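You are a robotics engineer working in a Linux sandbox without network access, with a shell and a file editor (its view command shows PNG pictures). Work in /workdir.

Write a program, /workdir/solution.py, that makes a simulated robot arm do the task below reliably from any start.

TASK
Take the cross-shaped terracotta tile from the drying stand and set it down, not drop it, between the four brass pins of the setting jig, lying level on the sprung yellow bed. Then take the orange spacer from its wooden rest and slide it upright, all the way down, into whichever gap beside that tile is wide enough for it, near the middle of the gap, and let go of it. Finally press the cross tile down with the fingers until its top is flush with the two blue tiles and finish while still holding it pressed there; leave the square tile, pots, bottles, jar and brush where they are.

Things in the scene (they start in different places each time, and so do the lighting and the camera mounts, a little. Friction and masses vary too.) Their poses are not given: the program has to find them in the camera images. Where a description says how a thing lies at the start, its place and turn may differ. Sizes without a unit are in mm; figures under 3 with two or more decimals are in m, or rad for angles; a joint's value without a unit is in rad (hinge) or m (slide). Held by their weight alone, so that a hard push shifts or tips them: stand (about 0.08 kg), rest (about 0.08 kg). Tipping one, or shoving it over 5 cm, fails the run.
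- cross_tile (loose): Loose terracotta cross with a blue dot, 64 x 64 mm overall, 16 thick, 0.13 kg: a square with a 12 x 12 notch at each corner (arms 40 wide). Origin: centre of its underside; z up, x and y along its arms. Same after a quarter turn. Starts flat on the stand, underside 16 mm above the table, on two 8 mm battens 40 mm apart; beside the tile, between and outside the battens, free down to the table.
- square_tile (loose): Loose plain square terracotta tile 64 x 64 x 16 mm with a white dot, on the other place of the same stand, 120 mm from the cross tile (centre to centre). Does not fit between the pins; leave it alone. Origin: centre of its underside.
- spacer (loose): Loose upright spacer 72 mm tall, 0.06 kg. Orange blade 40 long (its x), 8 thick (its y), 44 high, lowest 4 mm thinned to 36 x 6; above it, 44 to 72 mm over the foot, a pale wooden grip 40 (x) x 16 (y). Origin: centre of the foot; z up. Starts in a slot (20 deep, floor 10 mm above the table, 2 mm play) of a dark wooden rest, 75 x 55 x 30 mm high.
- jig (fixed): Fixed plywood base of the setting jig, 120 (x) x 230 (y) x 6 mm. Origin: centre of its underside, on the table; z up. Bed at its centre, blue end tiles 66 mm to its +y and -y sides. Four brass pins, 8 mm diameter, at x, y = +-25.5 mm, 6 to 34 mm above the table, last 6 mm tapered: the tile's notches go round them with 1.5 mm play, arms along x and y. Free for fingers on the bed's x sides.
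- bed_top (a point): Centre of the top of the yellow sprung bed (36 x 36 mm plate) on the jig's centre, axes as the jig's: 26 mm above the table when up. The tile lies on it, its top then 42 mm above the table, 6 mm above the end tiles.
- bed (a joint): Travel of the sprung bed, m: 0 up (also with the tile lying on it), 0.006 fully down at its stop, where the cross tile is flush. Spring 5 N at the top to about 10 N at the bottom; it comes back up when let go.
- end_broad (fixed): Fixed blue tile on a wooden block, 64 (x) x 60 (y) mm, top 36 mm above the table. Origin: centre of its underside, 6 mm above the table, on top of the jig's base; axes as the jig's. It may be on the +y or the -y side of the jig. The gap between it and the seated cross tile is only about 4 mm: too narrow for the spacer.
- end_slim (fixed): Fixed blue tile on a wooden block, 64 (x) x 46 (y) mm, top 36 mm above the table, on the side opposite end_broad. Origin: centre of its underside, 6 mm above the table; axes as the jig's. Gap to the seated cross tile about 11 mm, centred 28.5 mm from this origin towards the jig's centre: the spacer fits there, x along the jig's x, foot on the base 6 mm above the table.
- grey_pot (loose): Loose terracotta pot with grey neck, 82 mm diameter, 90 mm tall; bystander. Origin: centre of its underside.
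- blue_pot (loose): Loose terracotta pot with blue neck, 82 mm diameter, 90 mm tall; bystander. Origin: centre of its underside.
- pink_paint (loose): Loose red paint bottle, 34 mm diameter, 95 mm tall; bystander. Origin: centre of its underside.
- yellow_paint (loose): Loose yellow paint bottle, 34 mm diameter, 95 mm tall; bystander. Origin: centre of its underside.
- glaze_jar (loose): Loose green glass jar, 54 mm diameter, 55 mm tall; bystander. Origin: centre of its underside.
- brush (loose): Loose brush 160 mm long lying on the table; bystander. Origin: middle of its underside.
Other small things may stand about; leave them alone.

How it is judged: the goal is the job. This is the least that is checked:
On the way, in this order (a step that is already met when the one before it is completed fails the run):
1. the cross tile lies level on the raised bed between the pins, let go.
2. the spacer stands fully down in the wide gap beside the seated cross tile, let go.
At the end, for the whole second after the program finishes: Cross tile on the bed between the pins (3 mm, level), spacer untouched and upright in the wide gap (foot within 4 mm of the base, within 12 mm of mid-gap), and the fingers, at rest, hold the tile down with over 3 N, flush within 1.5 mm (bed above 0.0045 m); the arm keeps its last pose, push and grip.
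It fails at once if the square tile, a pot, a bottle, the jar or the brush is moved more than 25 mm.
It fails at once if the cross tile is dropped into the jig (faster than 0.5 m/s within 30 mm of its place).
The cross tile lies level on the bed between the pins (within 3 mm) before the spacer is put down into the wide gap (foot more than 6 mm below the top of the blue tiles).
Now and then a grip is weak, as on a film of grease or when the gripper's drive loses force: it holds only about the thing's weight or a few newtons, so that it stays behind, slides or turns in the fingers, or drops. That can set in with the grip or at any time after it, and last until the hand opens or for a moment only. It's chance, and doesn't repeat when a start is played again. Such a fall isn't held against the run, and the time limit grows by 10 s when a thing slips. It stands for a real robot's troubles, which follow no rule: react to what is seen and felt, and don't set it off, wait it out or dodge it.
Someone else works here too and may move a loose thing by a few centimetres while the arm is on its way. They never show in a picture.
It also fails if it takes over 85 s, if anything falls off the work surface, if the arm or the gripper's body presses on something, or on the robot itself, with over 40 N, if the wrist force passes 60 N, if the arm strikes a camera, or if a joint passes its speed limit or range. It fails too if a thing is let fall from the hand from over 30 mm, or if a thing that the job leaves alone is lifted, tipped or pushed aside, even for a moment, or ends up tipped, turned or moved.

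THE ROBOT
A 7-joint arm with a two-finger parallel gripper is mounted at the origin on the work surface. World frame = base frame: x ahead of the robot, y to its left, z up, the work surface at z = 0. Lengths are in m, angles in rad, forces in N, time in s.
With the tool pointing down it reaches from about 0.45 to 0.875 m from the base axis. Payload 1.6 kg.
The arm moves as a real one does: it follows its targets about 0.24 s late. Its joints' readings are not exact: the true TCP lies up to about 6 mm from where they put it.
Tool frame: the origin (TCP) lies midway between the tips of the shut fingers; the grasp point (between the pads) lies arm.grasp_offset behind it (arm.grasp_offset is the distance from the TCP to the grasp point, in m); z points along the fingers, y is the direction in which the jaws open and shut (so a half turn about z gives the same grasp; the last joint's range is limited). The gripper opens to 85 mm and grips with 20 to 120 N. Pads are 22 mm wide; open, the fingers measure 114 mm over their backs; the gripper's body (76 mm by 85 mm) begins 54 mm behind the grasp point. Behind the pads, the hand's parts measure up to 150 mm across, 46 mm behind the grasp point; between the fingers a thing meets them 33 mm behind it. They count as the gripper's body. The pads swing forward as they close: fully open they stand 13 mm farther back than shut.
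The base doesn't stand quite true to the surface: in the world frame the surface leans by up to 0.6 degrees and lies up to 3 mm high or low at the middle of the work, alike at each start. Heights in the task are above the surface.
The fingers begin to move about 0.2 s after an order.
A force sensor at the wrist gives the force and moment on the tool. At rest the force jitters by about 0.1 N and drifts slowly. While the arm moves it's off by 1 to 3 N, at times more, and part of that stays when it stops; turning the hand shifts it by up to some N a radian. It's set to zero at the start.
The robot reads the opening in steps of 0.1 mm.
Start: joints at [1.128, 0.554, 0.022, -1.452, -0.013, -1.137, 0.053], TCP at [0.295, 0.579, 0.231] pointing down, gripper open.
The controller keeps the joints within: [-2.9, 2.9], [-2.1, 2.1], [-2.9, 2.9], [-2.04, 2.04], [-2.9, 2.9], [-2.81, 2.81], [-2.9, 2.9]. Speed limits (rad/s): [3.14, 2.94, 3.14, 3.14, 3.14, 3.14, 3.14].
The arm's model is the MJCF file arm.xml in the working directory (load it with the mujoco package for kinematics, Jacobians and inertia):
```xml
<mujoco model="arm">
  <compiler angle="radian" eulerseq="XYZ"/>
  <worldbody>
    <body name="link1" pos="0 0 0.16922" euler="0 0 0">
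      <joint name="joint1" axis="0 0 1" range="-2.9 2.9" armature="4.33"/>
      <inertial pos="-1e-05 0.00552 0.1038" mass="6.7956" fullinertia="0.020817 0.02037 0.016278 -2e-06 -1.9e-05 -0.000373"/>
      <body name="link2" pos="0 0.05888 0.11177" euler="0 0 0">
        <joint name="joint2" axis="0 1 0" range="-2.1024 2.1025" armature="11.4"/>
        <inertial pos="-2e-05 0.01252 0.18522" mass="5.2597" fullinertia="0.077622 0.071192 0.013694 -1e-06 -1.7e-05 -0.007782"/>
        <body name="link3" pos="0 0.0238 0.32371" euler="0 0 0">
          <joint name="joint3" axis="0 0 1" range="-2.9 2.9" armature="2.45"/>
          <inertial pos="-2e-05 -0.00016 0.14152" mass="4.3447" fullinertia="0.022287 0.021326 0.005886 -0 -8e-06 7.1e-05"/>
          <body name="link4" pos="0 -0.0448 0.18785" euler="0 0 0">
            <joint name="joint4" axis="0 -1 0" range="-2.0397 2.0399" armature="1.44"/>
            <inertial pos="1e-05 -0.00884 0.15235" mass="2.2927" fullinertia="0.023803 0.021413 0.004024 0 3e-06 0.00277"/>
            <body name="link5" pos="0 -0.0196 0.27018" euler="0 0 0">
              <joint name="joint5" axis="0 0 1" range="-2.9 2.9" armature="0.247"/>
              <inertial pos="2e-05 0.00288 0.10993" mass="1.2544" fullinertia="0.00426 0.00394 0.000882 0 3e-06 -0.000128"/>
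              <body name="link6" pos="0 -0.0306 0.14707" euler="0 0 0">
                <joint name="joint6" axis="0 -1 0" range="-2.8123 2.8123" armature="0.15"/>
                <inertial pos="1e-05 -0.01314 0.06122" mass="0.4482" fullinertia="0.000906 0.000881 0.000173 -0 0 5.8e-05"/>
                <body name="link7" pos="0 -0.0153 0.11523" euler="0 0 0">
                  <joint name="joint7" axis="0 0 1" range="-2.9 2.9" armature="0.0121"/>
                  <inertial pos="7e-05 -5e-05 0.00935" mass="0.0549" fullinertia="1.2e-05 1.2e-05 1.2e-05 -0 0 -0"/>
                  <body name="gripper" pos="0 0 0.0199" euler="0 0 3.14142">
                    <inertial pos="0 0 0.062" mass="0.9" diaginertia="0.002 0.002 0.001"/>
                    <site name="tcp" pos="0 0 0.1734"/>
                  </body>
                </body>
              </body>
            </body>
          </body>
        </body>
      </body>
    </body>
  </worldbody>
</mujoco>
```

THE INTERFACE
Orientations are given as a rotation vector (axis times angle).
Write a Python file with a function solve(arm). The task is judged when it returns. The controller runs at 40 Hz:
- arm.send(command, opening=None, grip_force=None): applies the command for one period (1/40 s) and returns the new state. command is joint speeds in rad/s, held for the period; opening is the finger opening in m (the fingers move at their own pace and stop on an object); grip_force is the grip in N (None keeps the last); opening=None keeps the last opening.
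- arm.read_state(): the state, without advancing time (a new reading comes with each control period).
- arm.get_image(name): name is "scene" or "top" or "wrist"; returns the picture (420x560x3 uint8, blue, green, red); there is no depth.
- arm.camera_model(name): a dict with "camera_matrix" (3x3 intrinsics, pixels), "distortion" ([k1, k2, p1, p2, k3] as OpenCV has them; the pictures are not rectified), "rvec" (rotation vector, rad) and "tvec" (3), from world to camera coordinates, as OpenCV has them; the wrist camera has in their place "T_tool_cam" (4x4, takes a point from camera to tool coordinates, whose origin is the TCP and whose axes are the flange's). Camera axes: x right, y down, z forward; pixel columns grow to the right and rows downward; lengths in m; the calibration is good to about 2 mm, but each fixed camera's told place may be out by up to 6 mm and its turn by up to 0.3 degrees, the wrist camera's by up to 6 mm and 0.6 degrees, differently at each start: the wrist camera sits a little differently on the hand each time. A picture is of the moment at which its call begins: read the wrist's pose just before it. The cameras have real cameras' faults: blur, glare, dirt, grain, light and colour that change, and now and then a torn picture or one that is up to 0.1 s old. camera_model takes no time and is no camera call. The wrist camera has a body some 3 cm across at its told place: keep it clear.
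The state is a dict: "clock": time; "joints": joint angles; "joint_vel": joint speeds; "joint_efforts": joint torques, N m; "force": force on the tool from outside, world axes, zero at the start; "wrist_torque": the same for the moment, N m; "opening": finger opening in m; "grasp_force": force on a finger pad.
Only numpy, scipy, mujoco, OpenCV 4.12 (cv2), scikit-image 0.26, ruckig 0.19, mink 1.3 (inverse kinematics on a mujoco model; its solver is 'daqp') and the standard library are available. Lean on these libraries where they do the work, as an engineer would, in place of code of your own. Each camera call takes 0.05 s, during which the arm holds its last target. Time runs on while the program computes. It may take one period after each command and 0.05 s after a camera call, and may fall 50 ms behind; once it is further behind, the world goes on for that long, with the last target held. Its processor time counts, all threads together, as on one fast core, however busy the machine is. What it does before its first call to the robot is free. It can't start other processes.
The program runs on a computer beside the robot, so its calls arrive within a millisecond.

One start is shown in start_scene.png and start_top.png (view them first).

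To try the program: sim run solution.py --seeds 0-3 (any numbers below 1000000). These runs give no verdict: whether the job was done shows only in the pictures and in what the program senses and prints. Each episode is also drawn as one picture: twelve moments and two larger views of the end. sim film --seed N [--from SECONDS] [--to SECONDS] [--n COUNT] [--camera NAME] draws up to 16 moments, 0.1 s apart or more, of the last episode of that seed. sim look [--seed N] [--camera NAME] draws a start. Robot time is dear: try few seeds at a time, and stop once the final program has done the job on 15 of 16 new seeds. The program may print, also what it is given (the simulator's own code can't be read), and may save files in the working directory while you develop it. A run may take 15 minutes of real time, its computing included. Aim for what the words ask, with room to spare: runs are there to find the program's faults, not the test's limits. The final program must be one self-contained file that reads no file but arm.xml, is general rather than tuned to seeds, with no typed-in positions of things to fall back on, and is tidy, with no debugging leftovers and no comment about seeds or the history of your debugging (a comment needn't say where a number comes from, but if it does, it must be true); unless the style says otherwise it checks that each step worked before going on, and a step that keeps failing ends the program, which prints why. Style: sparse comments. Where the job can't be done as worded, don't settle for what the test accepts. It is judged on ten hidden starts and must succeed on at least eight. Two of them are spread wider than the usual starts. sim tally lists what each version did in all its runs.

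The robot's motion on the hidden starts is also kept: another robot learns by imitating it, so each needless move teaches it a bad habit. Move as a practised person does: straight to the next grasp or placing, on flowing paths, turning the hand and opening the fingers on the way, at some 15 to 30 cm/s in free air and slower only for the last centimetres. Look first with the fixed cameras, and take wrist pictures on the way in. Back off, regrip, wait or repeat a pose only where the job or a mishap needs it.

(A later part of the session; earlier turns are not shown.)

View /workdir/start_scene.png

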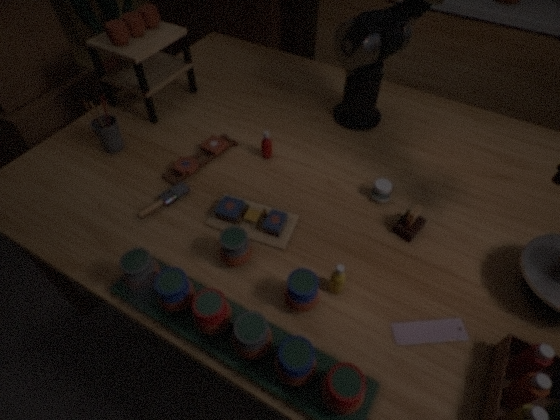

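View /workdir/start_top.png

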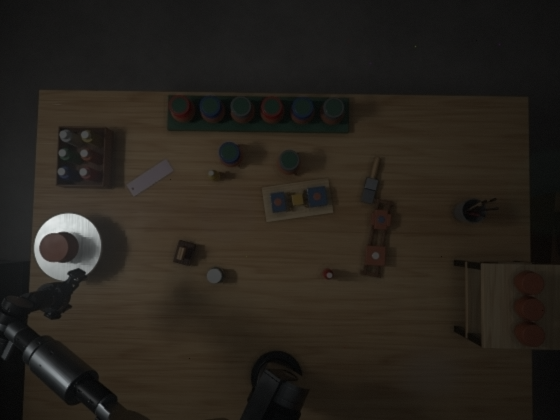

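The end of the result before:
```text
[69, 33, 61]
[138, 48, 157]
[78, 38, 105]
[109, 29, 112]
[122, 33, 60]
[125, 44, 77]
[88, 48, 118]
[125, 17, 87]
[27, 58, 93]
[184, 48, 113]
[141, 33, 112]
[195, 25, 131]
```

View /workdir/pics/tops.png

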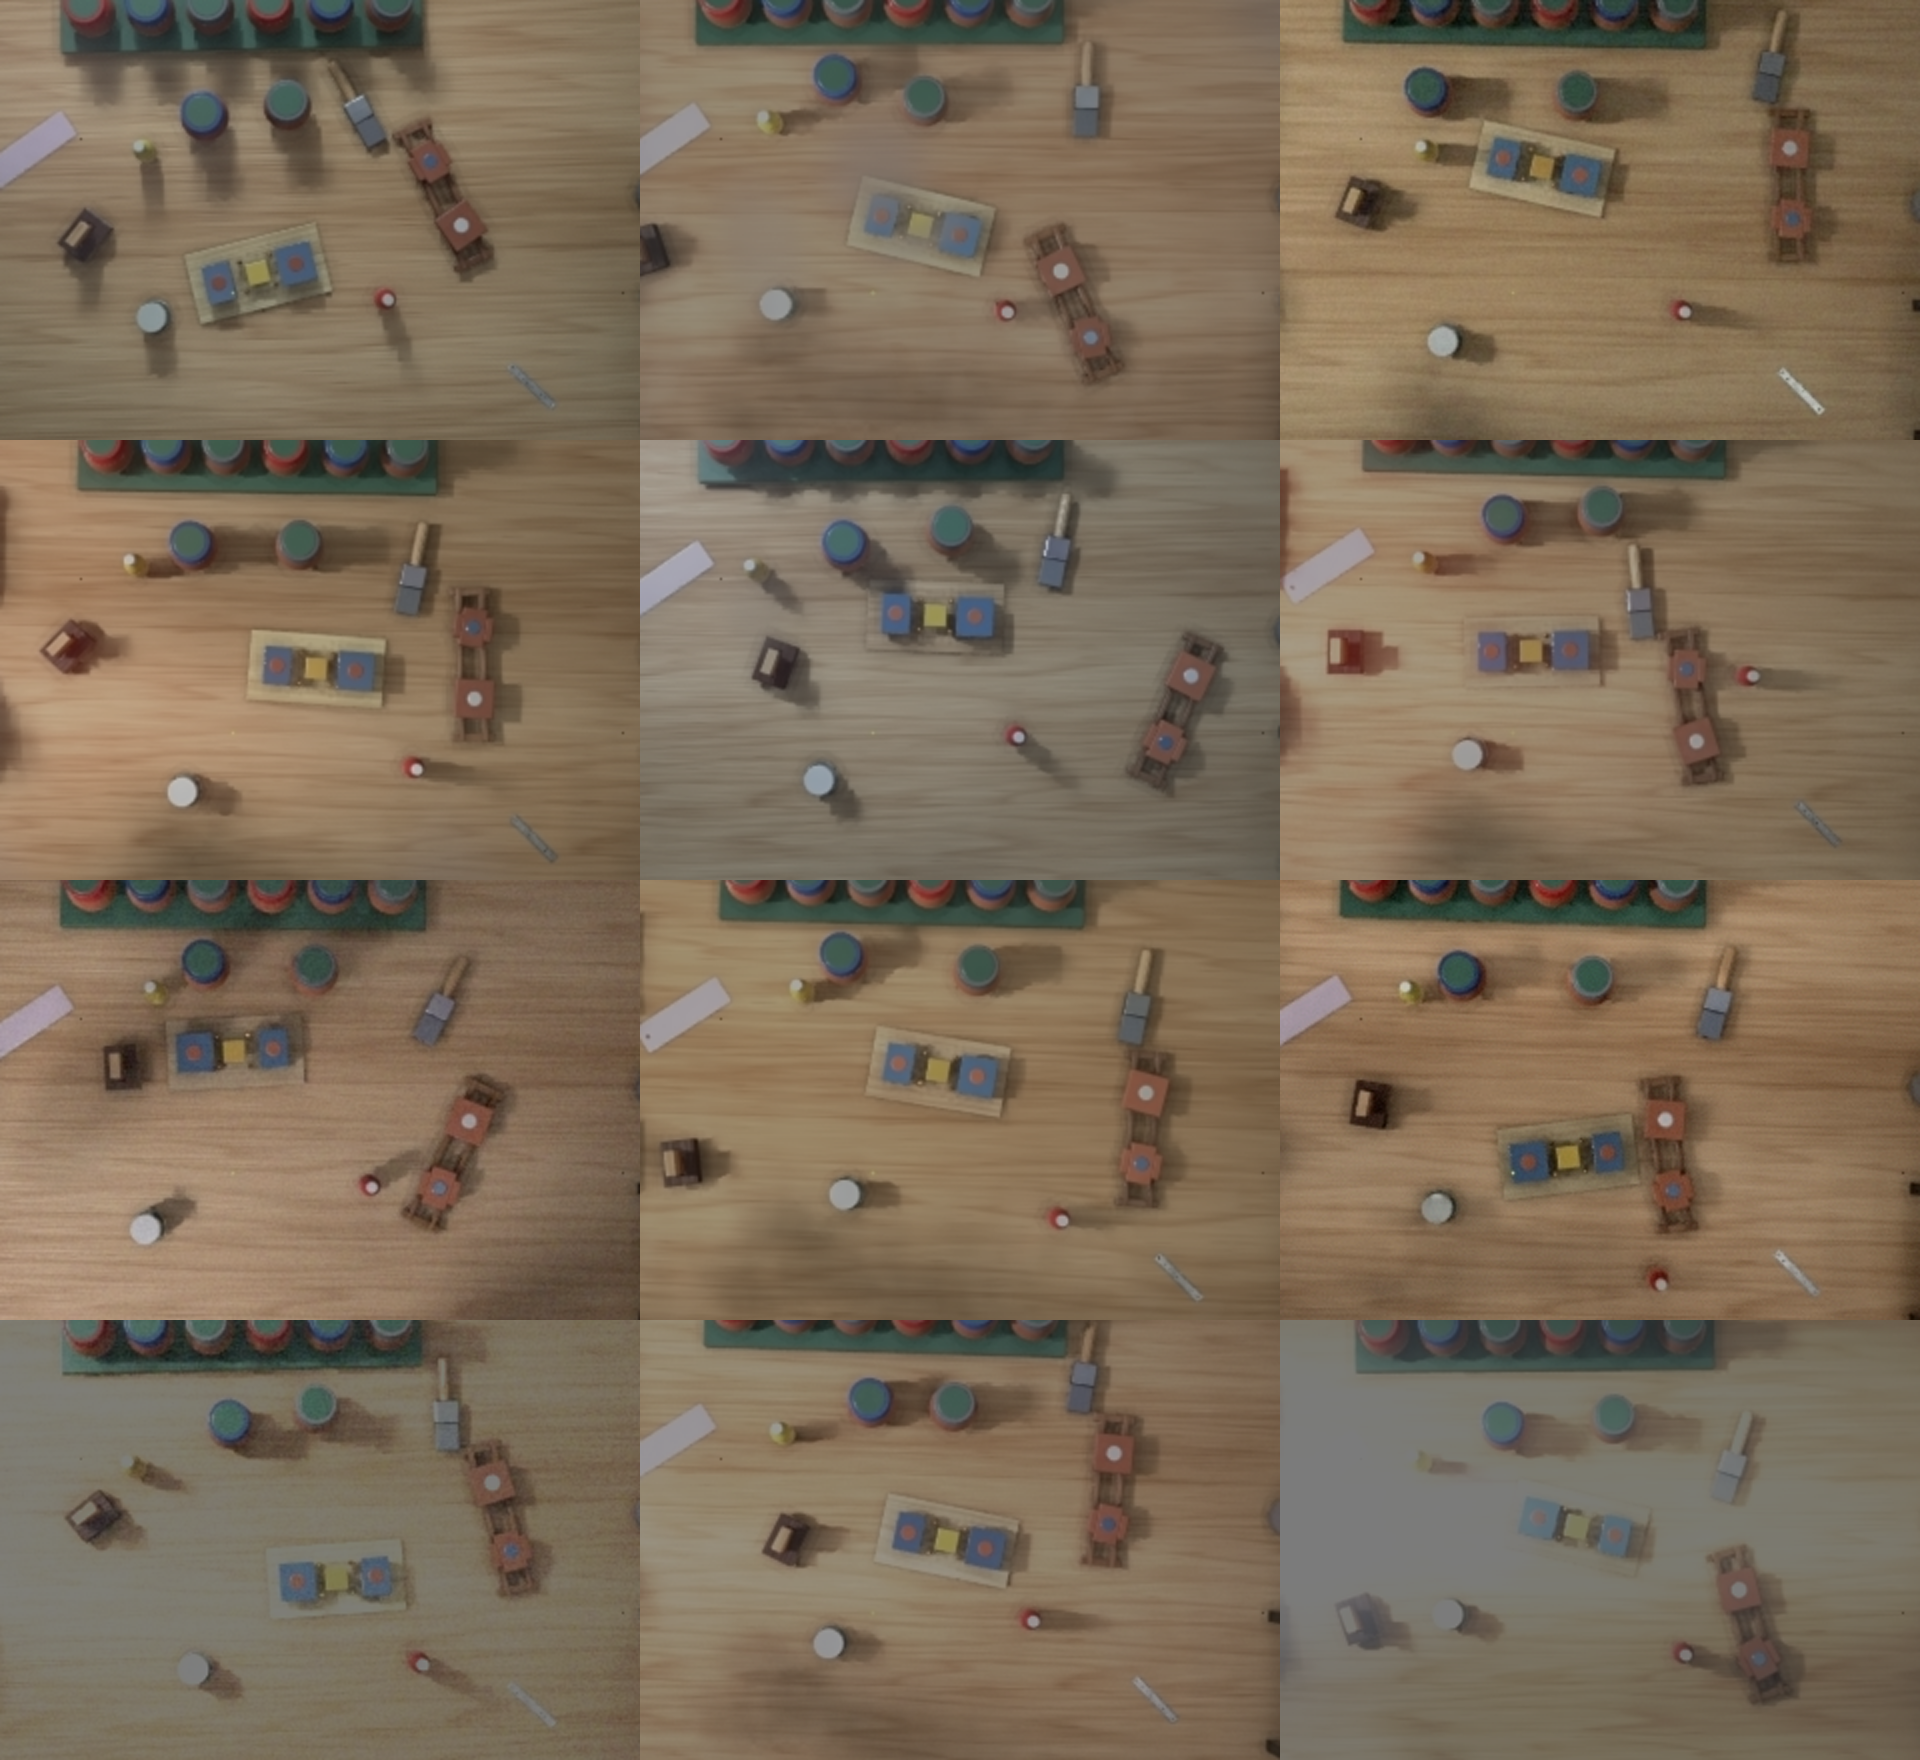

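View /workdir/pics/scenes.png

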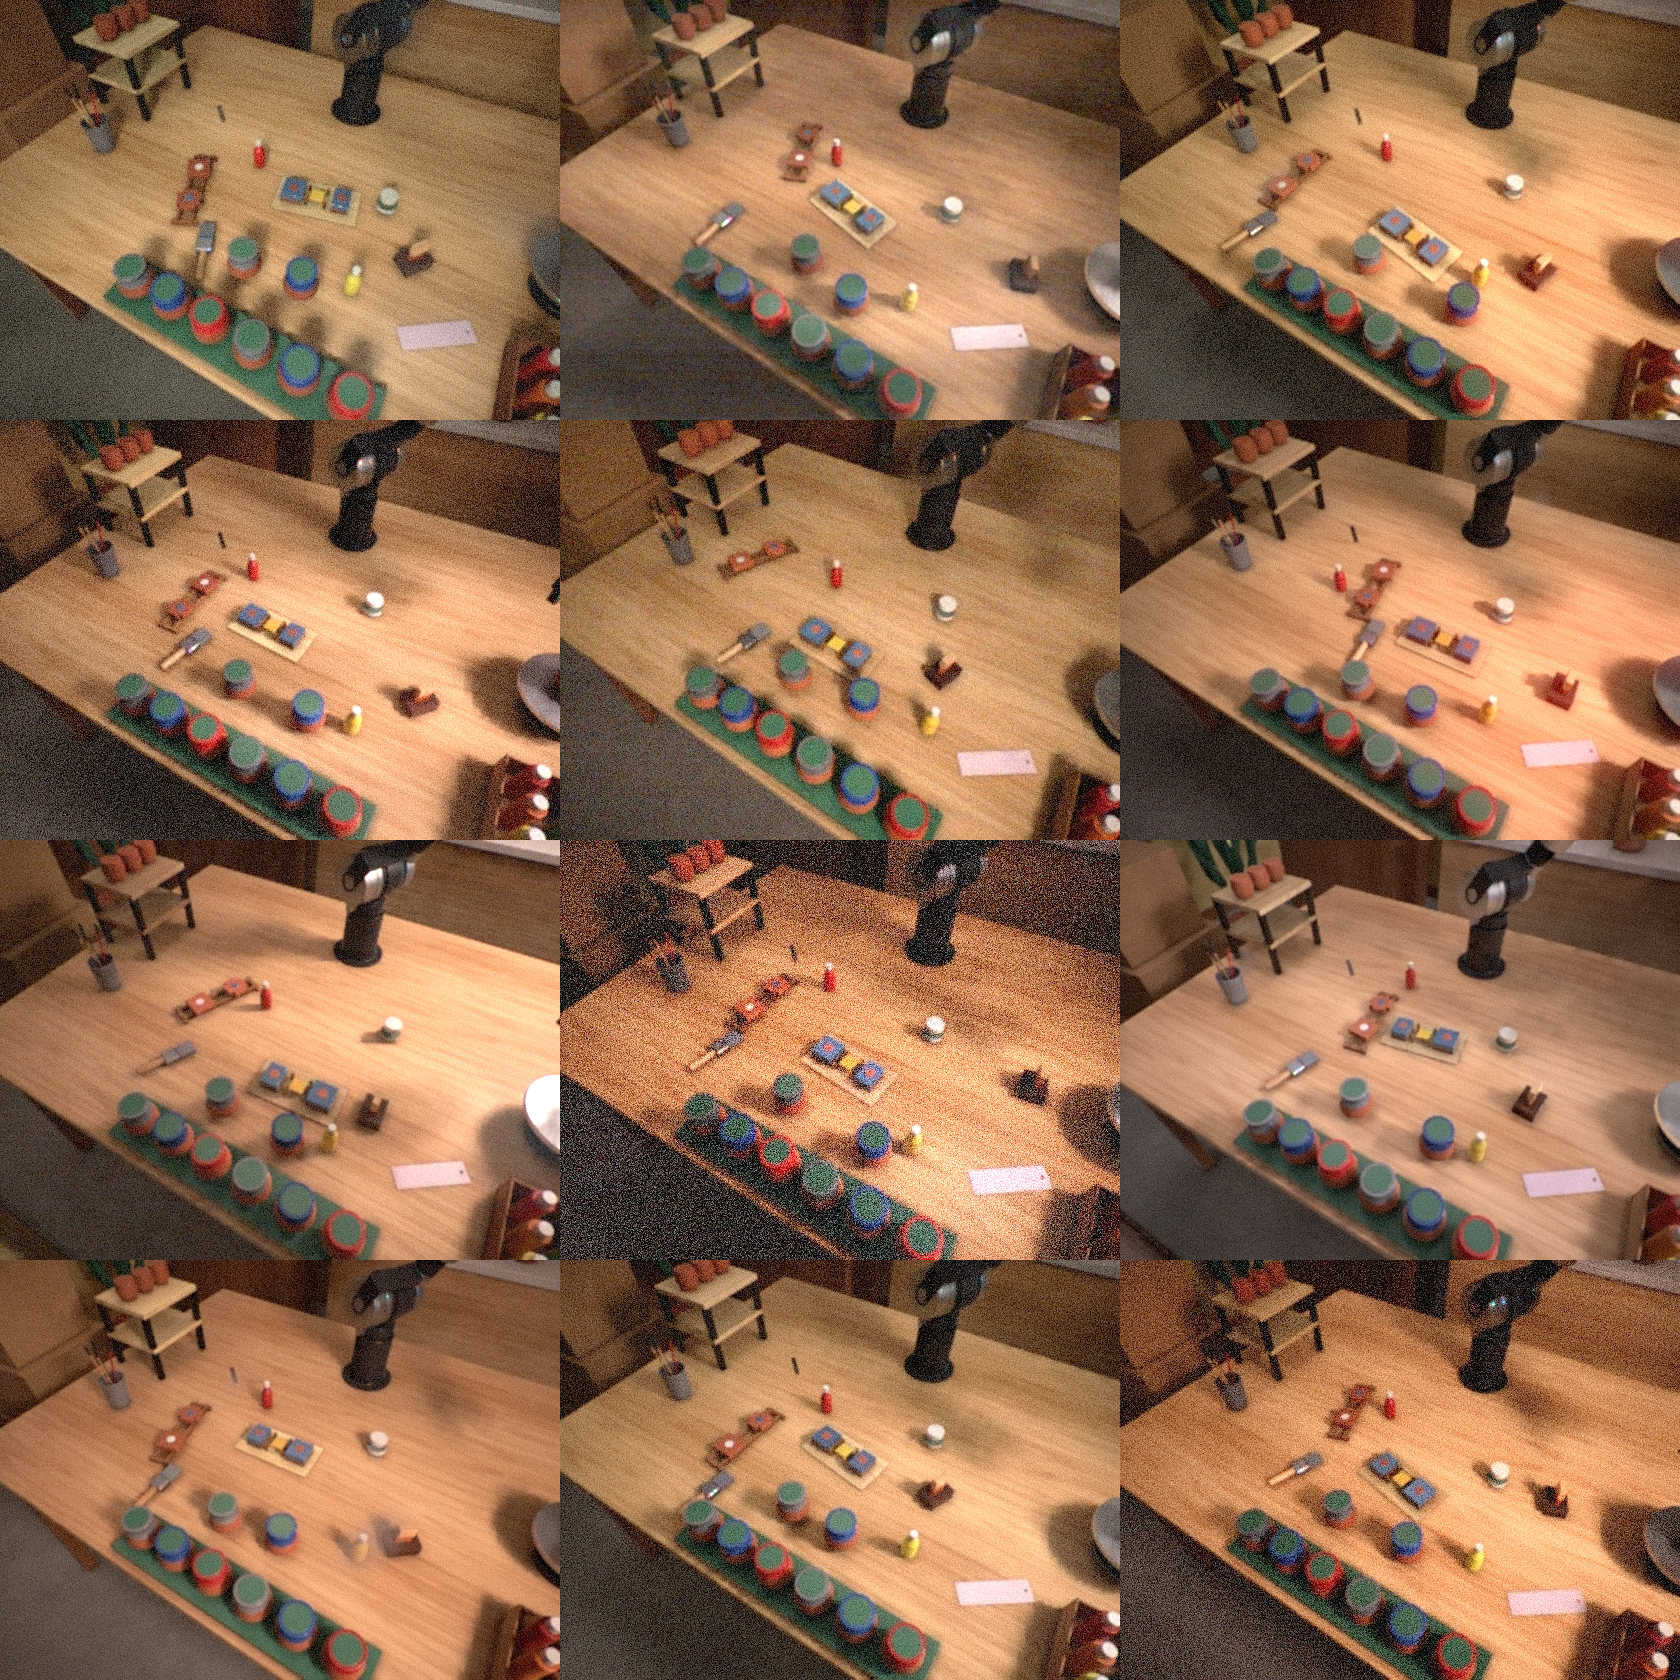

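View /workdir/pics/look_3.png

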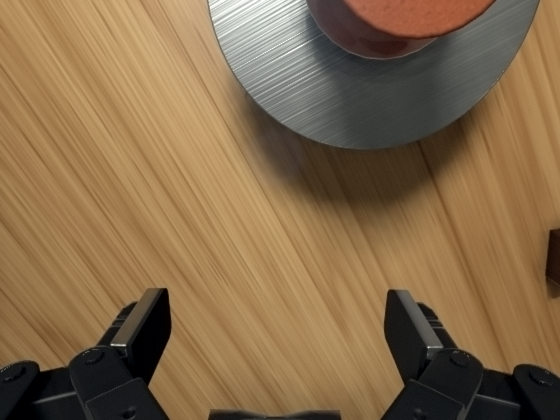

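```bash
cd /workdir; cat > dev/v2.py <<'E'
import pickle,glob,cv2,numpy as np
fs=sorted(glob.glob('data/cap_*.pkl'))
W=[];O=[]
for f in fs[:12]:
    d=pickle.load(open(f,'rb'))
    W.append(d['wrist'][0])
    m=d['top_m']; R=cv2.Rodrigues(m['rvec'])[0]; print((-R.T@m['tvec']).round(3), d['wrist_m']['T_tool_cam'][:3,3])
    xs=np.arange(.85,.35,-.001); ys=np.arange(.47,-.47,-.001)
    X,Y=np.meshgrid(xs,ys,indexing='ij'); P=np.stack([X,Y,X*0+.033],-1).reshape(-1,3)
    uv=cv2.projectPoints(P,m['rvec'],m['tvec'],m['camera_matrix'],m['distortion'])[0].reshape(*X.shape,2).astype(np.float32)
    im=np.mean(d['top'],0).astype(np.float32)
    o=cv2.remap(im,uv[...,0],uv[...,1],cv2.INTER_CUBIC)
    lo,hi=np.percentile(o,[.1,99.9]);O.append(np.clip((o-lo)/(hi-lo)*255,0,255).astype(np.uint8))
g=lambda L,n:np.vstack([np.hstack(L[i:i+n]) for i in range(0,len(L),n)])
cv2.imwrite('pics/w.png',g(W,3));cv2.imwrite('pics/o.png',g(O[:4]+O[8:12],2))
E
python dev/v2.py
```

View /workdir/pics/w.png

View /workdir/pics/o.png

```text
[ 0.453 -0.015  1.602] [ 0.07789479  0.0008232  -0.14175053]
[ 0.471 -0.025  1.581] [ 0.07789385  0.00082835 -0.14174352]
[0.465 0.002 1.608] [ 0.07788429  0.00081745 -0.14175935]
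[ 0.454 -0.028  1.606] [ 0.07789829  0.00082289 -0.14175071]
[ 0.463 -0.003  1.593] [ 0.07788355  0.00082076 -0.14175479]
[ 0.478 -0.015  1.608] [ 0.07789179  0.00082521 -0.14174796]
[ 0.49  -0.029  1.596] [ 0.07789481  0.00082399 -0.14174943]
[ 0.45  -0.024  1.586] [ 0.07790174  0.00081947 -0.14175525]
[ 0.485 -0.006  1.598] [ 0.0778853   0.00081702 -0.14175988]
[ 0.464 -0.015  1.607] [ 0.07788453  0.00081972 -0.14175616]
[ 0.49  -0.025  1.612] [ 0.07789204  0.00082551 -0.14174753]
[ 0.46  -0.023  1.613] [ 0.07789056  0.00081407 -0.14176362]
```

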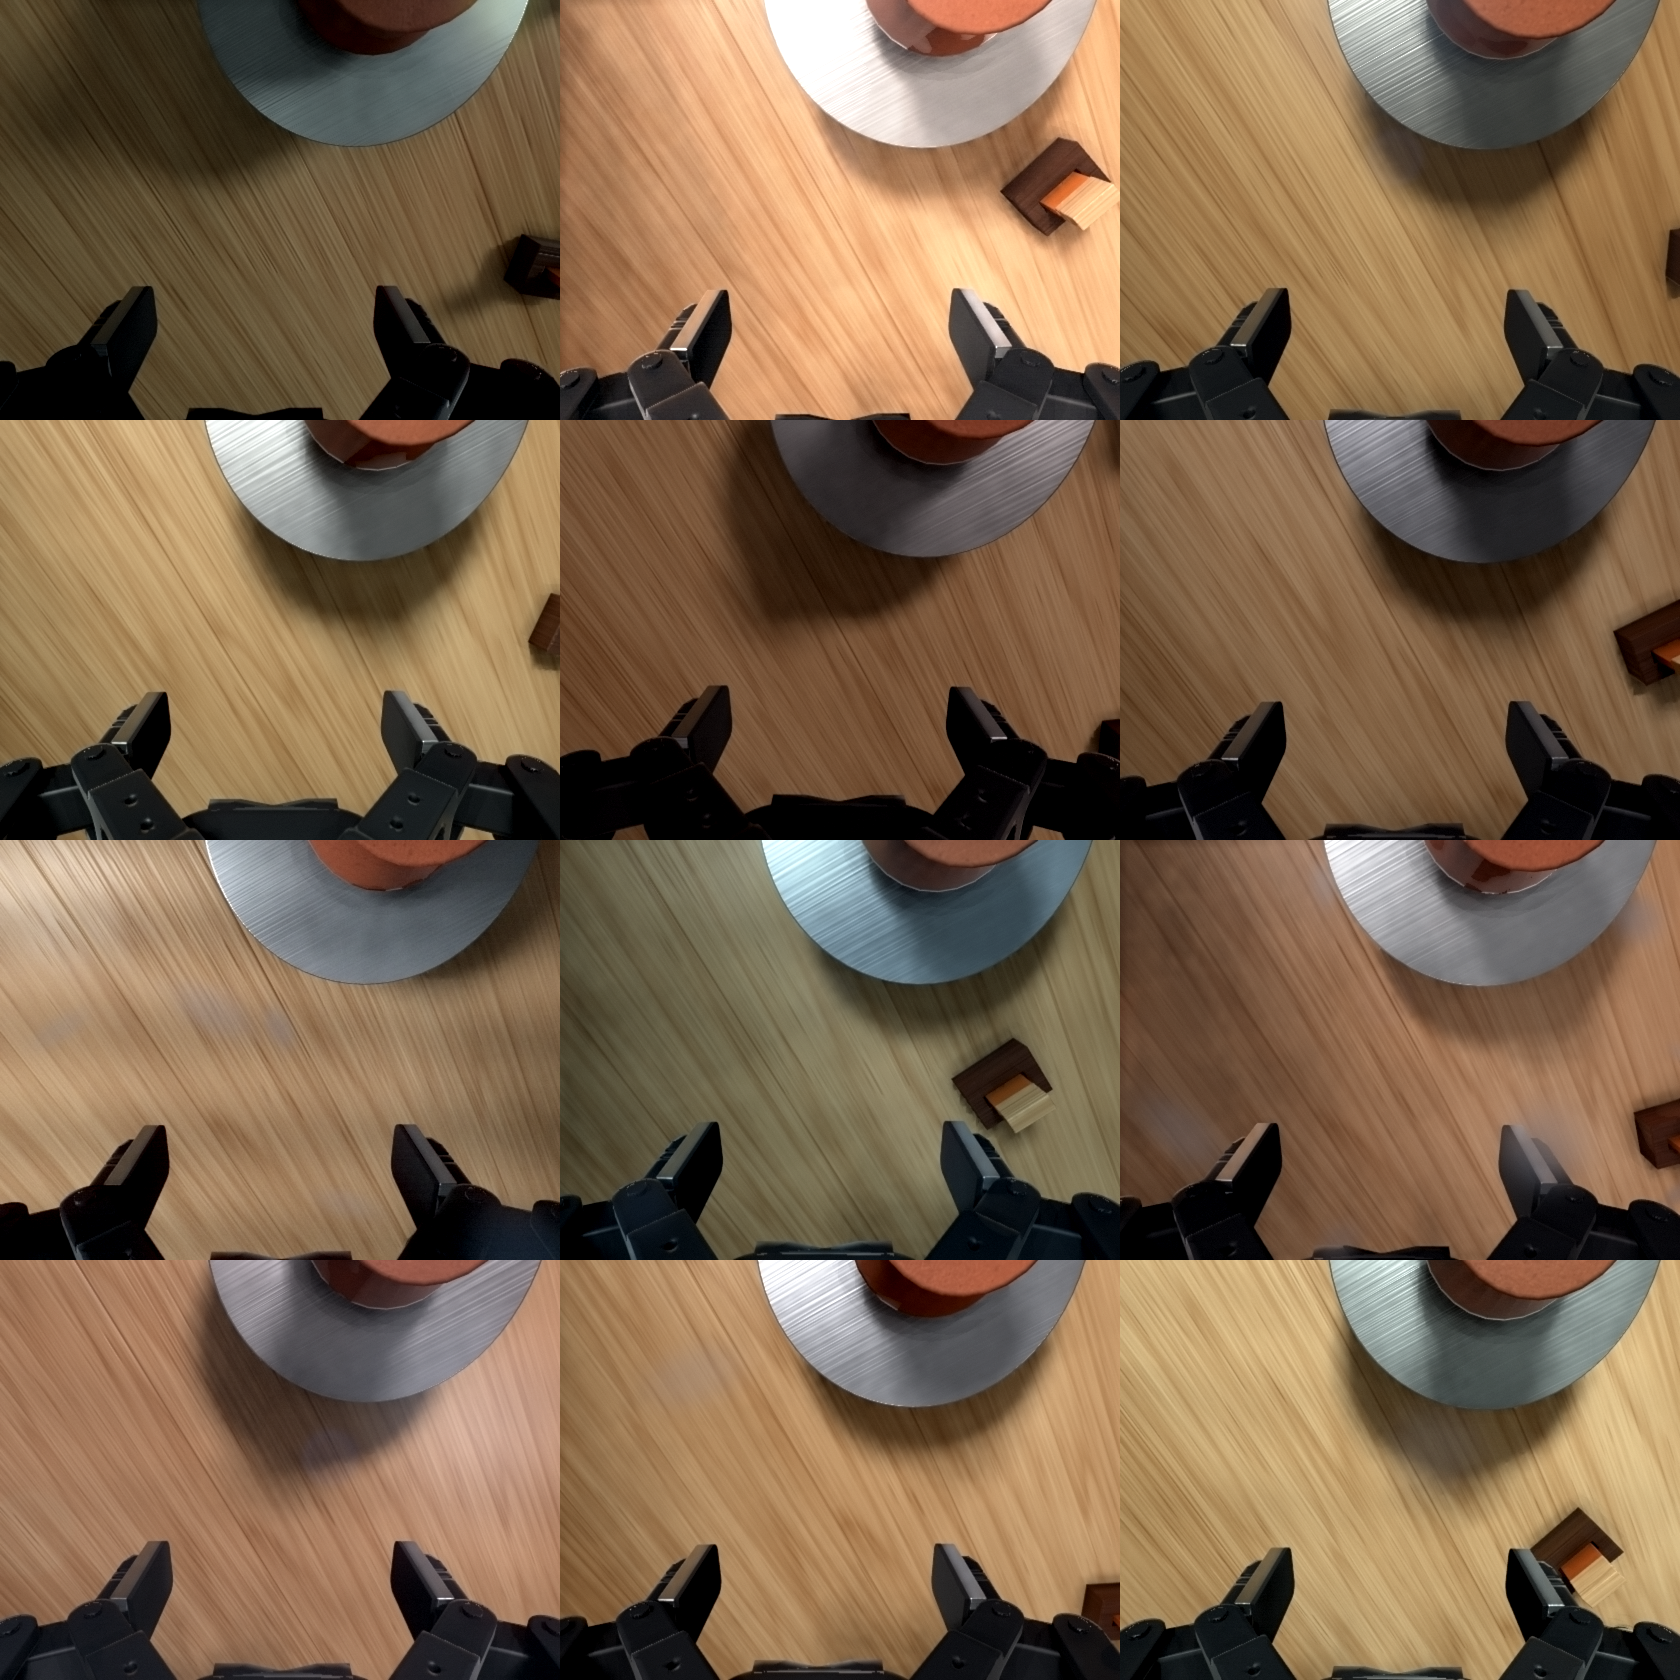

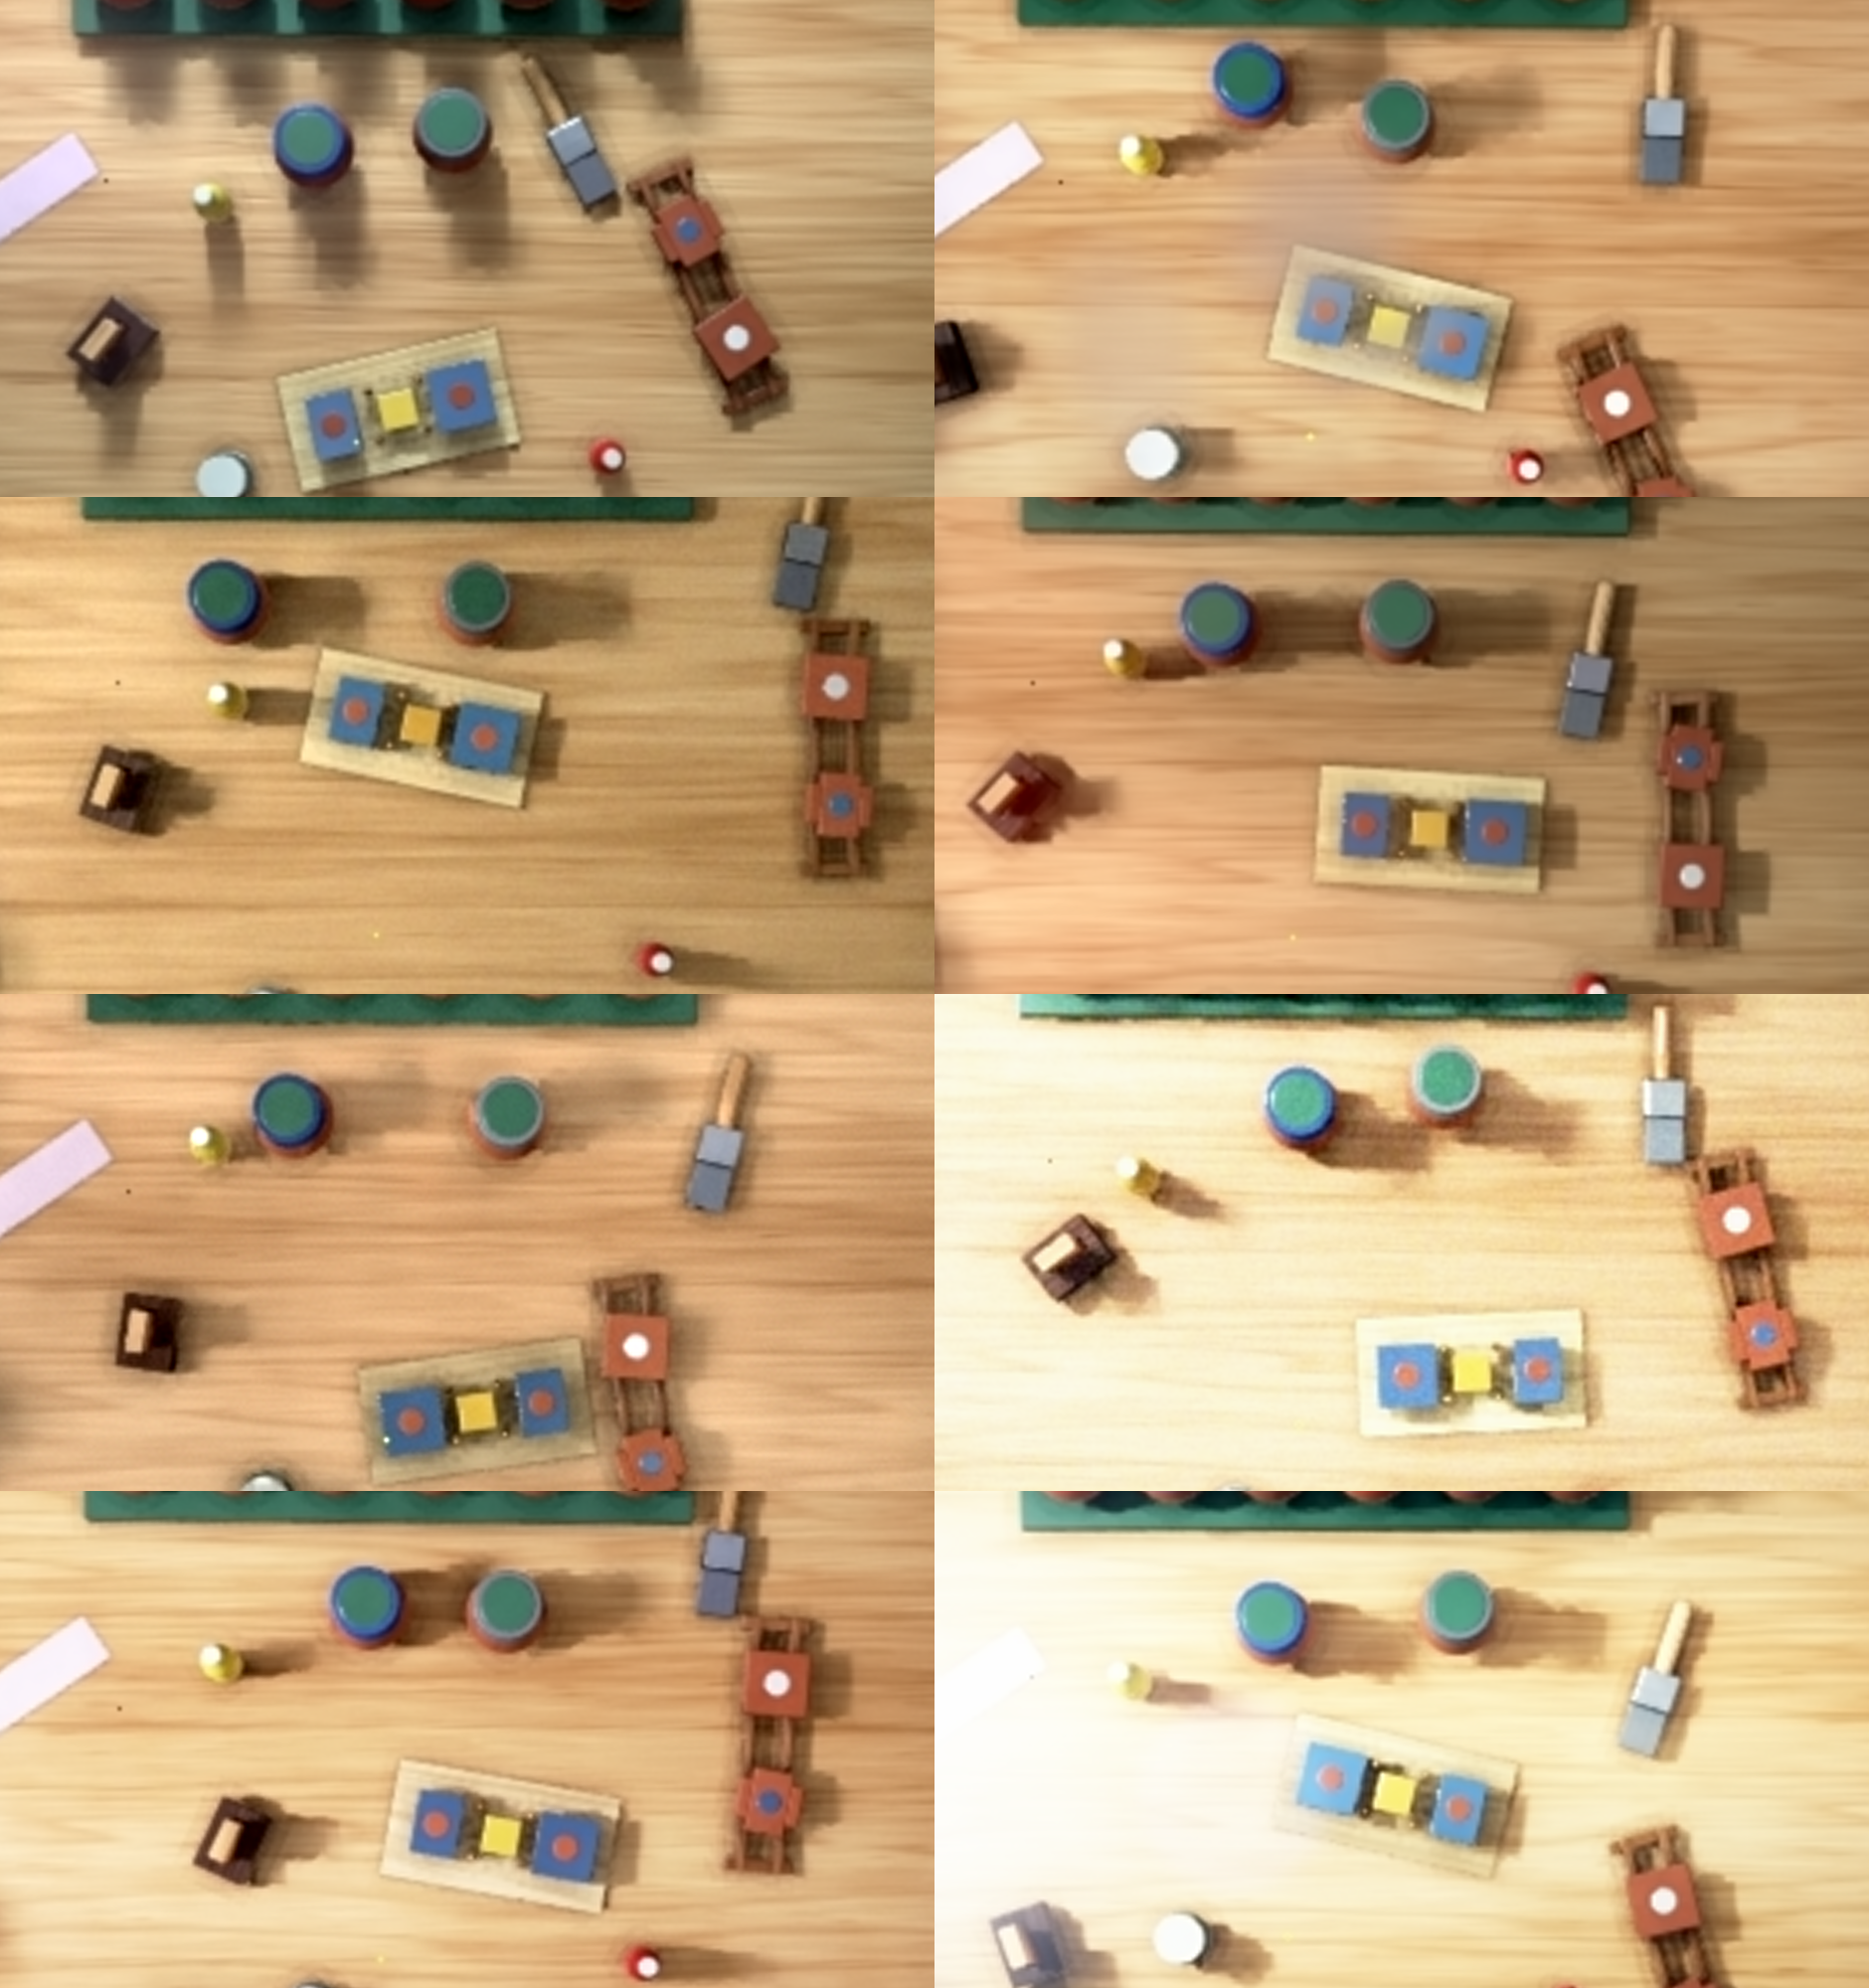

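```bash
cd /workdir; cat > dev/coarse.py <<'E'
import pickle,glob,cv2,numpy as np,time
cv2.setNumThreads(1)
WOOD=(105,150,190);TERRA=(60,80,165);BLUE=(165,105,70);YEL=(70,190,225);PLY=(115,165,190);DARK=(35,38,55);PALE=(130,175,215);SH=(55,85,105)
def rect(w,h,x=0,y=0): return np.array([[x-w/2,y-h/2],[x+w/2,y-h/2],[x+w/2,y+h/2],[x-w/2,y+h/2]],float)
def disc(r,x=0,y=0):
    a=np.arange(24)*np.pi/12; return np.c_[x+r*np.cos(a),y+r*np.sin(a)]
L={'jig':(110,360,.036,[(rect(120,230),PLY),(rect(60,84),SH),(rect(36,36),YEL),(rect(64,46,0,66),BLUE),(rect(64,60,0,-66),BLUE),(disc(12,0,66),TERRA),(disc(12,0,-66),TERRA)]),
'tile':(42,90,.032,[(rect(64,40),TERRA),(rect(40,64),TERRA),(disc(12),BLUE)]),
'rest':(55,180,.045,[(rect(75,55),DARK),(rect(40,16),PALE)])}
M=np.array([[.2,.2,.2],[0,-1,1],[1,-.5,-.5]],np.float32)
def paint(sh,rad,yaw,px):
    n=int(rad/px);S=4;im=np.full(((2*n+1)*S,)*2+(3,),WOOD,np.uint8)
    c,s=np.cos(yaw),np.sin(yaw)
    for p,col in sh:
        q=(p@np.array([[c,s],[-s,c]])/px+n+.5)*S-.5
        cv2.fillPoly(im,[np.round(q*16).astype(np.int32)],col,shift=4)
    return cv2.GaussianBlur(cv2.transform(cv2.resize(im,None,fx=1/S,fy=1/S,interpolation=cv2.INTER_AREA).astype(np.float32),M),(0,0),.7)
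px=3.
T={k:[paint(v[3],v[0],a,px) for a in np.radians(np.arange(0,v[1],6))] for k,v in L.items()}
for i,f in enumerate(sorted(glob.glob('data/cap_*.pkl'))):
    d=pickle.load(open(f,'rb'));m=d['top_m'];t=time.time();out=[]
    im=cv2.transform(np.mean(d['top'][:2],0).astype(np.float32),M)
    for k in L:
        xs=np.arange(.15,.95,px/1e3);ys=np.arange(-.7,.7,px/1e3);X,Y=np.meshgrid(xs,ys)
        P=np.stack([X,Y,X*0+L[k][2]],-1)@cv2.Rodrigues(m['rvec'])[0].T+m['tvec'];uv=((P/P[...,2:])@m['camera_matrix'].T).astype(np.float32)
        o=cv2.remap(im,uv[...,0],uv[...,1],cv2.INTER_LINEAR)
        best=None
        R=np.array([cv2.matchTemplate(o,t_,cv2.TM_CCOEFF_NORMED) for t_ in T[k]]);r=R.max(0);n=T[k][0].shape[0]//2
        v,u=np.unravel_index(r.argmax(),r.shape);s=r[v,u];a=R[:,v,u].argmax()*6
        r[max(v-20,0):v+20,max(u-20,0):u+20]=0
        out.append('%s %.3f %.3f r%.3f a%3d s%.2f/%.2f'%(k,xs[u+n],ys[v+n],np.hypot(xs[u+n],ys[v+n]),a,s,r.max()))
    print(i,*out,round(time.time()-t,2))
E
python dev/coarse.py
cat > dev/reach.py <<'E'
import mujoco,numpy as np
from scipy.optimize import minimize
m=mujoco.MjModel.from_xml_path('arm.xml');d=mujoco.MjData(m)
def fk(q): d.qpos[:]=q;mujoco.mj_kinematics(m,d);return d.site_xpos[0].copy(),d.site_xmat[0].reshape(3,3).copy()
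q0=np.array([1.128,0.554,0.022,-1.452,-0.013,-1.137,0.053]);print(fk(q0))
for z in(.02,.15):
  for q3 in(0,.3,-.3,.6,-.6,1,-1):
    r=minimize(lambda q:np.hypot(*fk(q)[0][:2]),q0,bounds=[(-3,3),(-2,2),(q3,q3+1e-6),(-2.02,0),(-2.9,2.9),(-2.8,2.8),(-3,3)],constraints=dict(type='eq',fun=lambda q:np.r_[fk(q)[0][2]-z,fk(q)[1][:2,2]]))
    print(z,q3,round(r.fun,3),r.x.round(2))
E
python dev/reach.py
```

```text
0 jig 0.438 0.071 r0.444 a 12 s0.88/0.65 tile 0.618 -0.223 r0.657 a 30 s0.70/0.48 rest 0.555 -0.625 r0.836 a 54 s0.64/0.62 2.48
1 jig 0.522 0.014 r0.522 a348 s0.86/0.56 tile 0.336 -0.265 r0.428 a 30 s0.71/0.48 rest 0.564 -0.637 r0.851 a 36 s0.66/0.60 2.45
2 jig 0.621 0.047 r0.623 a348 s0.86/0.64 tile 0.540 -0.376 r0.658 a 12 s0.75/0.50 rest 0.606 -0.016 r0.606 a 78 s0.66/0.65 2.57
3 jig 0.516 -0.028 r0.517 a354 s0.88/0.57 tile 0.588 -0.289 r0.655 a 60 s0.72/0.48 rest 0.513 -0.091 r0.521 a 84 s0.66/0.65 2.02
4 jig 0.591 -0.010 r0.591 a354 s0.81/0.62 tile 0.375 -0.385 r0.537 a 48 s0.67/0.46 rest 0.555 -0.637 r0.845 a 54 s0.61/0.56 1.93
5 jig 0.522 0.086 r0.529 a  0 s0.86/0.67 tile 0.498 -0.175 r0.528 a 72 s0.69/0.44 rest 0.561 -0.643 r0.853 a 36 s0.64/0.63 2.01
6 jig 0.612 0.086 r0.618 a186 s0.84/0.64 tile 0.390 -0.256 r0.467 a 84 s0.63/0.44 rest 0.567 -0.643 r0.857 a126 s0.66/0.62 2.12
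7 jig 0.576 0.008 r0.576 a354 s0.92/0.61 tile 0.432 -0.331 r0.544 a  6 s0.69/0.47 rest 0.564 -0.640 r0.853 a 36 s0.64/0.64 2.06
8 jig 0.429 -0.010 r0.429 a186 s0.90/0.61 tile 0.378 -0.184 r0.420 a  6 s0.78/0.47 rest 0.423 0.050 r0.426 a102 s0.66/0.66 1.86
9 jig 0.468 -0.070 r0.473 a180 s0.88/0.64 tile 0.507 -0.364 r0.624 a  0 s0.74/0.55 rest 0.564 -0.637 r0.851 a 54 s0.65/0.61 2.14
10 jig 0.504 -0.034 r0.505 a348 s0.89/0.59 tile 0.537 -0.304 r0.617 a  0 s0.77/0.55 rest 0.492 -0.097 r0.501 a 78 s0.68/0.67 1.89
11 jig 0.546 0.008 r0.546 a168 s0.86/0.59 tile 0.324 -0.295 r0.438 a 12 s0.66/0.54 rest 0.555 -0.640 r0.847 a 36 s0.68/0.61 1.85
12 jig 0.447 0.161 r0.475 a348 s0.87/0.63 tile 0.423 -0.349 r0.548 a 30 s0.67/0.48 rest 0.558 -0.631 r0.842 a 54 s0.64/0.60 1.9
13 jig 0.456 0.068 r0.461 a354 s0.90/0.65 tile 0.402 -0.220 r0.458 a 12 s0.74/0.40 rest 0.564 -0.637 r0.851 a 36 s0.66/0.63 1.88
(array([0.29497804, 0.57875212, 0.23091145]), array([[ 4.54164350e-01,  8.90917865e-01, -3.18488976e-04],
       [ 8.90917038e-01, -4.54164374e-01, -1.24608408e-03],
       [-1.25480491e-03,  2.82179709e-04, -9.99999173e-01]]))
0.02 0 0.499 [ 1.13  0.63  0.   -2.02 -0.   -0.5   0.05]
0.02 0.3 0.532 [ 1.01  0.62  0.3  -2.02 -0.34 -0.55  0.05]
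0.02 -0.3 0.465 [ 1.27  0.67 -0.3  -2.02  0.39 -0.51  0.05]
0.02 0.6 0.559 [ 0.86  0.66  0.6  -2.02 -0.62 -0.64  0.05]
0.02 -0.6 0.434 [ 1.44  0.77 -0.6  -2.02  0.78 -0.59  0.05]
0.02 1 0.587 [ 0.72  0.8   1.   -2.02 -0.91 -0.86  0.05]
0.02 -1 0.409 [ 1.6   1.02 -1.   -2.02  1.2  -0.87  0.05]
0.15 0 0.469 [ 1.13  0.36  0.   -2.02 -0.   -0.76  0.05]
0.15 0.3 0.495 [ 1.01  0.36  0.3  -2.02 -0.15 -0.78  0.05]
0.15 -0.3 0.442 [ 1.25  0.39 -0.3  -2.02  0.16 -0.76  0.05]
0.15 0.6 0.52 [ 0.89  0.38  0.6  -2.02 -0.29 -0.82  0.05]
0.15 -0.6 0.417 [ 1.38  0.45 -0.6  -2.02  0.36 -0.77  0.05]
0.15 1 0.549 [ 0.83  0.47  1.   -2.02 -0.5  -0.92  0.05]
0.15 -1 0.387 [ 1.44  0.64 -1.   -2.02  0.71 -0.88  0.05]
```

```bash
cd /workdir; cat > dev/explore.py <<'E'
import pickle,time,cv2,numpy as np,mujoco
from scipy.spatial.transform import Rotation as Rot
src=open('/workdir/dev/coarse.py').read().split('for i,f in')[0]
exec(src)
mm=mujoco.MjModel.from_xml_path('arm.xml');dd=mujoco.MjData(mm)
def fk(q):
    dd.qpos[:]=q;mujoco.mj_kinematics(mm,dd);return dd.site_xpos[0].copy(),dd.site_xmat[0].reshape(3,3).copy()
def ik(q,c):
    r,th,z,yaw,sw=c;p=np.array([r*np.cos(th),r*np.sin(th),z]);R=np.array([[np.cos(yaw),np.sin(yaw),0],[np.sin(yaw),-np.cos(yaw),0],[0,0,-1]])
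    q=q.copy();q[2]=sw;J=np.zeros((6,7));f=[0,1,3,4,5,6]
    for _ in range(3):
        p0,R0=fk(q);mujoco.mj_comPos(mm,dd);mujoco.mj_jacSite(mm,dd,J[:3],J[3:],0)
        q[f]+=np.linalg.solve(J[:,f],np.r_[p-p0,Rot.from_matrix(R@R0.T).as_rotvec()])
    return q
def solve(arm):
    m=arm.camera_model('top');im=cv2.transform(arm.get_image('top').astype(np.float32),M);P_={}
    for k in L:
        xs=np.arange(.25,.75,px/1e3);ys=np.arange(*{'jig':(-.3,.35),'tile':(-.5,0),'rest':(.16,.55)}[k],px/1e3);X,Y=np.meshgrid(xs,ys)
        P=np.stack([X,Y,X*0+L[k][2]],-1)@cv2.Rodrigues(m['rvec'])[0].T+m['tvec'];uv=((P/P[...,2:])@m['camera_matrix'].T).astype(np.float32)
        o=cv2.remap(im,uv[...,0],uv[...,1],cv2.INTER_LINEAR)
        R=np.array([cv2.matchTemplate(o,t_,cv2.TM_CCOEFF_NORMED) for t_ in T[k]]);r=R.max(0);n=T[k][0].shape[0]//2
        v,u=np.unravel_index(r.argmax(),r.shape);P_[k]=(xs[u+n],ys[v+n],np.radians(R[:,v,u].argmax()*6))
    print(P_)
    st=arm.read_state();S=dict(q=st['joints'].copy(),st=st);p,R=fk(S['q'])
    S['c']=np.array([np.hypot(*p[:2]),np.arctan2(p[1],p[0]),p[2],np.arctan2(R[1,0],R[0,0]),S['q'][2]])
    log=[];pics=[]
    def pic(tag):
        st=arm.read_state();pics.append((tag,st,arm.get_image('wrist')))
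    def go(x,y,z,yaw,Tm,op=None,every=0,tag='',stop=None):
        c1=np.array([np.hypot(x,y),np.arctan2(y,x),z,yaw,-.9]);c0=S['c'].copy();N=int(Tm*40)
        for i in range(1,N+1):
            s=i/N;s=s**3*(10-15*s+6*s*s) if stop is None else s;S['c']=c0+(c1-c0)*s;q=ik(S['q'],S['c'])
            st=arm.send((q-S['q'])*40,opening=op);S['q']=q;log.append((tag,q,st))
            if every and i%every==0: pic(tag)
            if stop and stop(st): break
    def wait(n,op=None,tag='wait'):
        for i in range(n): st=arm.send(np.zeros(7),opening=op);log.append((tag,S['q'],st))
        return st
    near=lambda a,per,ref:ref+(a-ref+per/2)%per-per/2
    x,y,a=P_['tile'];a=near(a,np.pi/2,.5)
    go(x,y,.15,a,3.5,every=20,tag='totile');go(x,y,.06,a,1.2,every=8,tag='tile');wait(20);pic('tile0');go(x,y,.15,a,.8)
    x,y,a=P_['rest'];a=near(a,np.pi,.2)
    go(x,y,.19,a,3,every=20,tag='torest');go(x,y,.09,a,1.2,every=8,tag='rest');wait(20);pic('rest0');go(x,y,.16,a,.8)
    x,y,a=P_['jig'];a=near(a,np.pi,0)
    go(x,y,.15,a,2,every=20,tag='tojig');go(x,y,.05,a,1.2,every=8,tag='jig');wait(20);pic('jig0')
    for i in range(8): wait(3,0.,'close');pic('close')
    f0=wait(20)['force'][2];pic('shut')
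    go(x,y,.033,a,.6)
    go(x,y,.008,a,5,tag='press',stop=lambda s:s['force'][2]-f0>13);wait(30,tag='hold');pic('pressed')
    pickle.dump(dict(log=log,pics=pics,P=P_,m=arm.camera_model('wrist')),open('/workdir/data/ex_%d.pkl'%time.time_ns(),'wb'))
E
sim run dev/explore.py --seeds 0-1
```

```text
seed 0: ran (25.05 s, 0.62 s of it while the program computed)
  peaks (forces smoothed over 0.04 s; joint_speed as a share of its limit): {'wrist_N': 22.59, 'joint_speed': 0.34}
  printed:
    {'jig': (np.float64(0.5200000000000002), np.float64(0.012000000000000288), np.float64(6.073745796940266)), 'tile': (np.float64(0.3370000000000001), np.float64(-0.2629999999999998), np.float64(0.5235987755982988)), 'rest': (np.float64(0.4840000000000002), np.float64(0.4450000000000003), np.float64(0.10471975511965978))}
seed 1: ran (24.61 s, 0.31 s of it while the program computed)
  peaks (forces smoothed over 0.04 s; joint_speed as a share of its limit): {'wrist_N': 29.93, 'joint_speed': 0.37}
  printed:
    {'jig': (np.float64(0.43600000000000017), np.float64(0.06900000000000034), np.float64(0.20943951023931956)), 'tile': (np.float64(0.6190000000000003), np.float64(-0.22099999999999975), np.float64(0.3141592653589793)), 'rest': (np.float64(0.4810000000000002), np.float64(0.3430000000000002), np.float64(2.4085543677521746))}
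seed 0 drawn, picture: /workdir/pics/film_16_0.png
seed 1 drawn, picture: /workdir/pics/film_16_1.png
2 run
```

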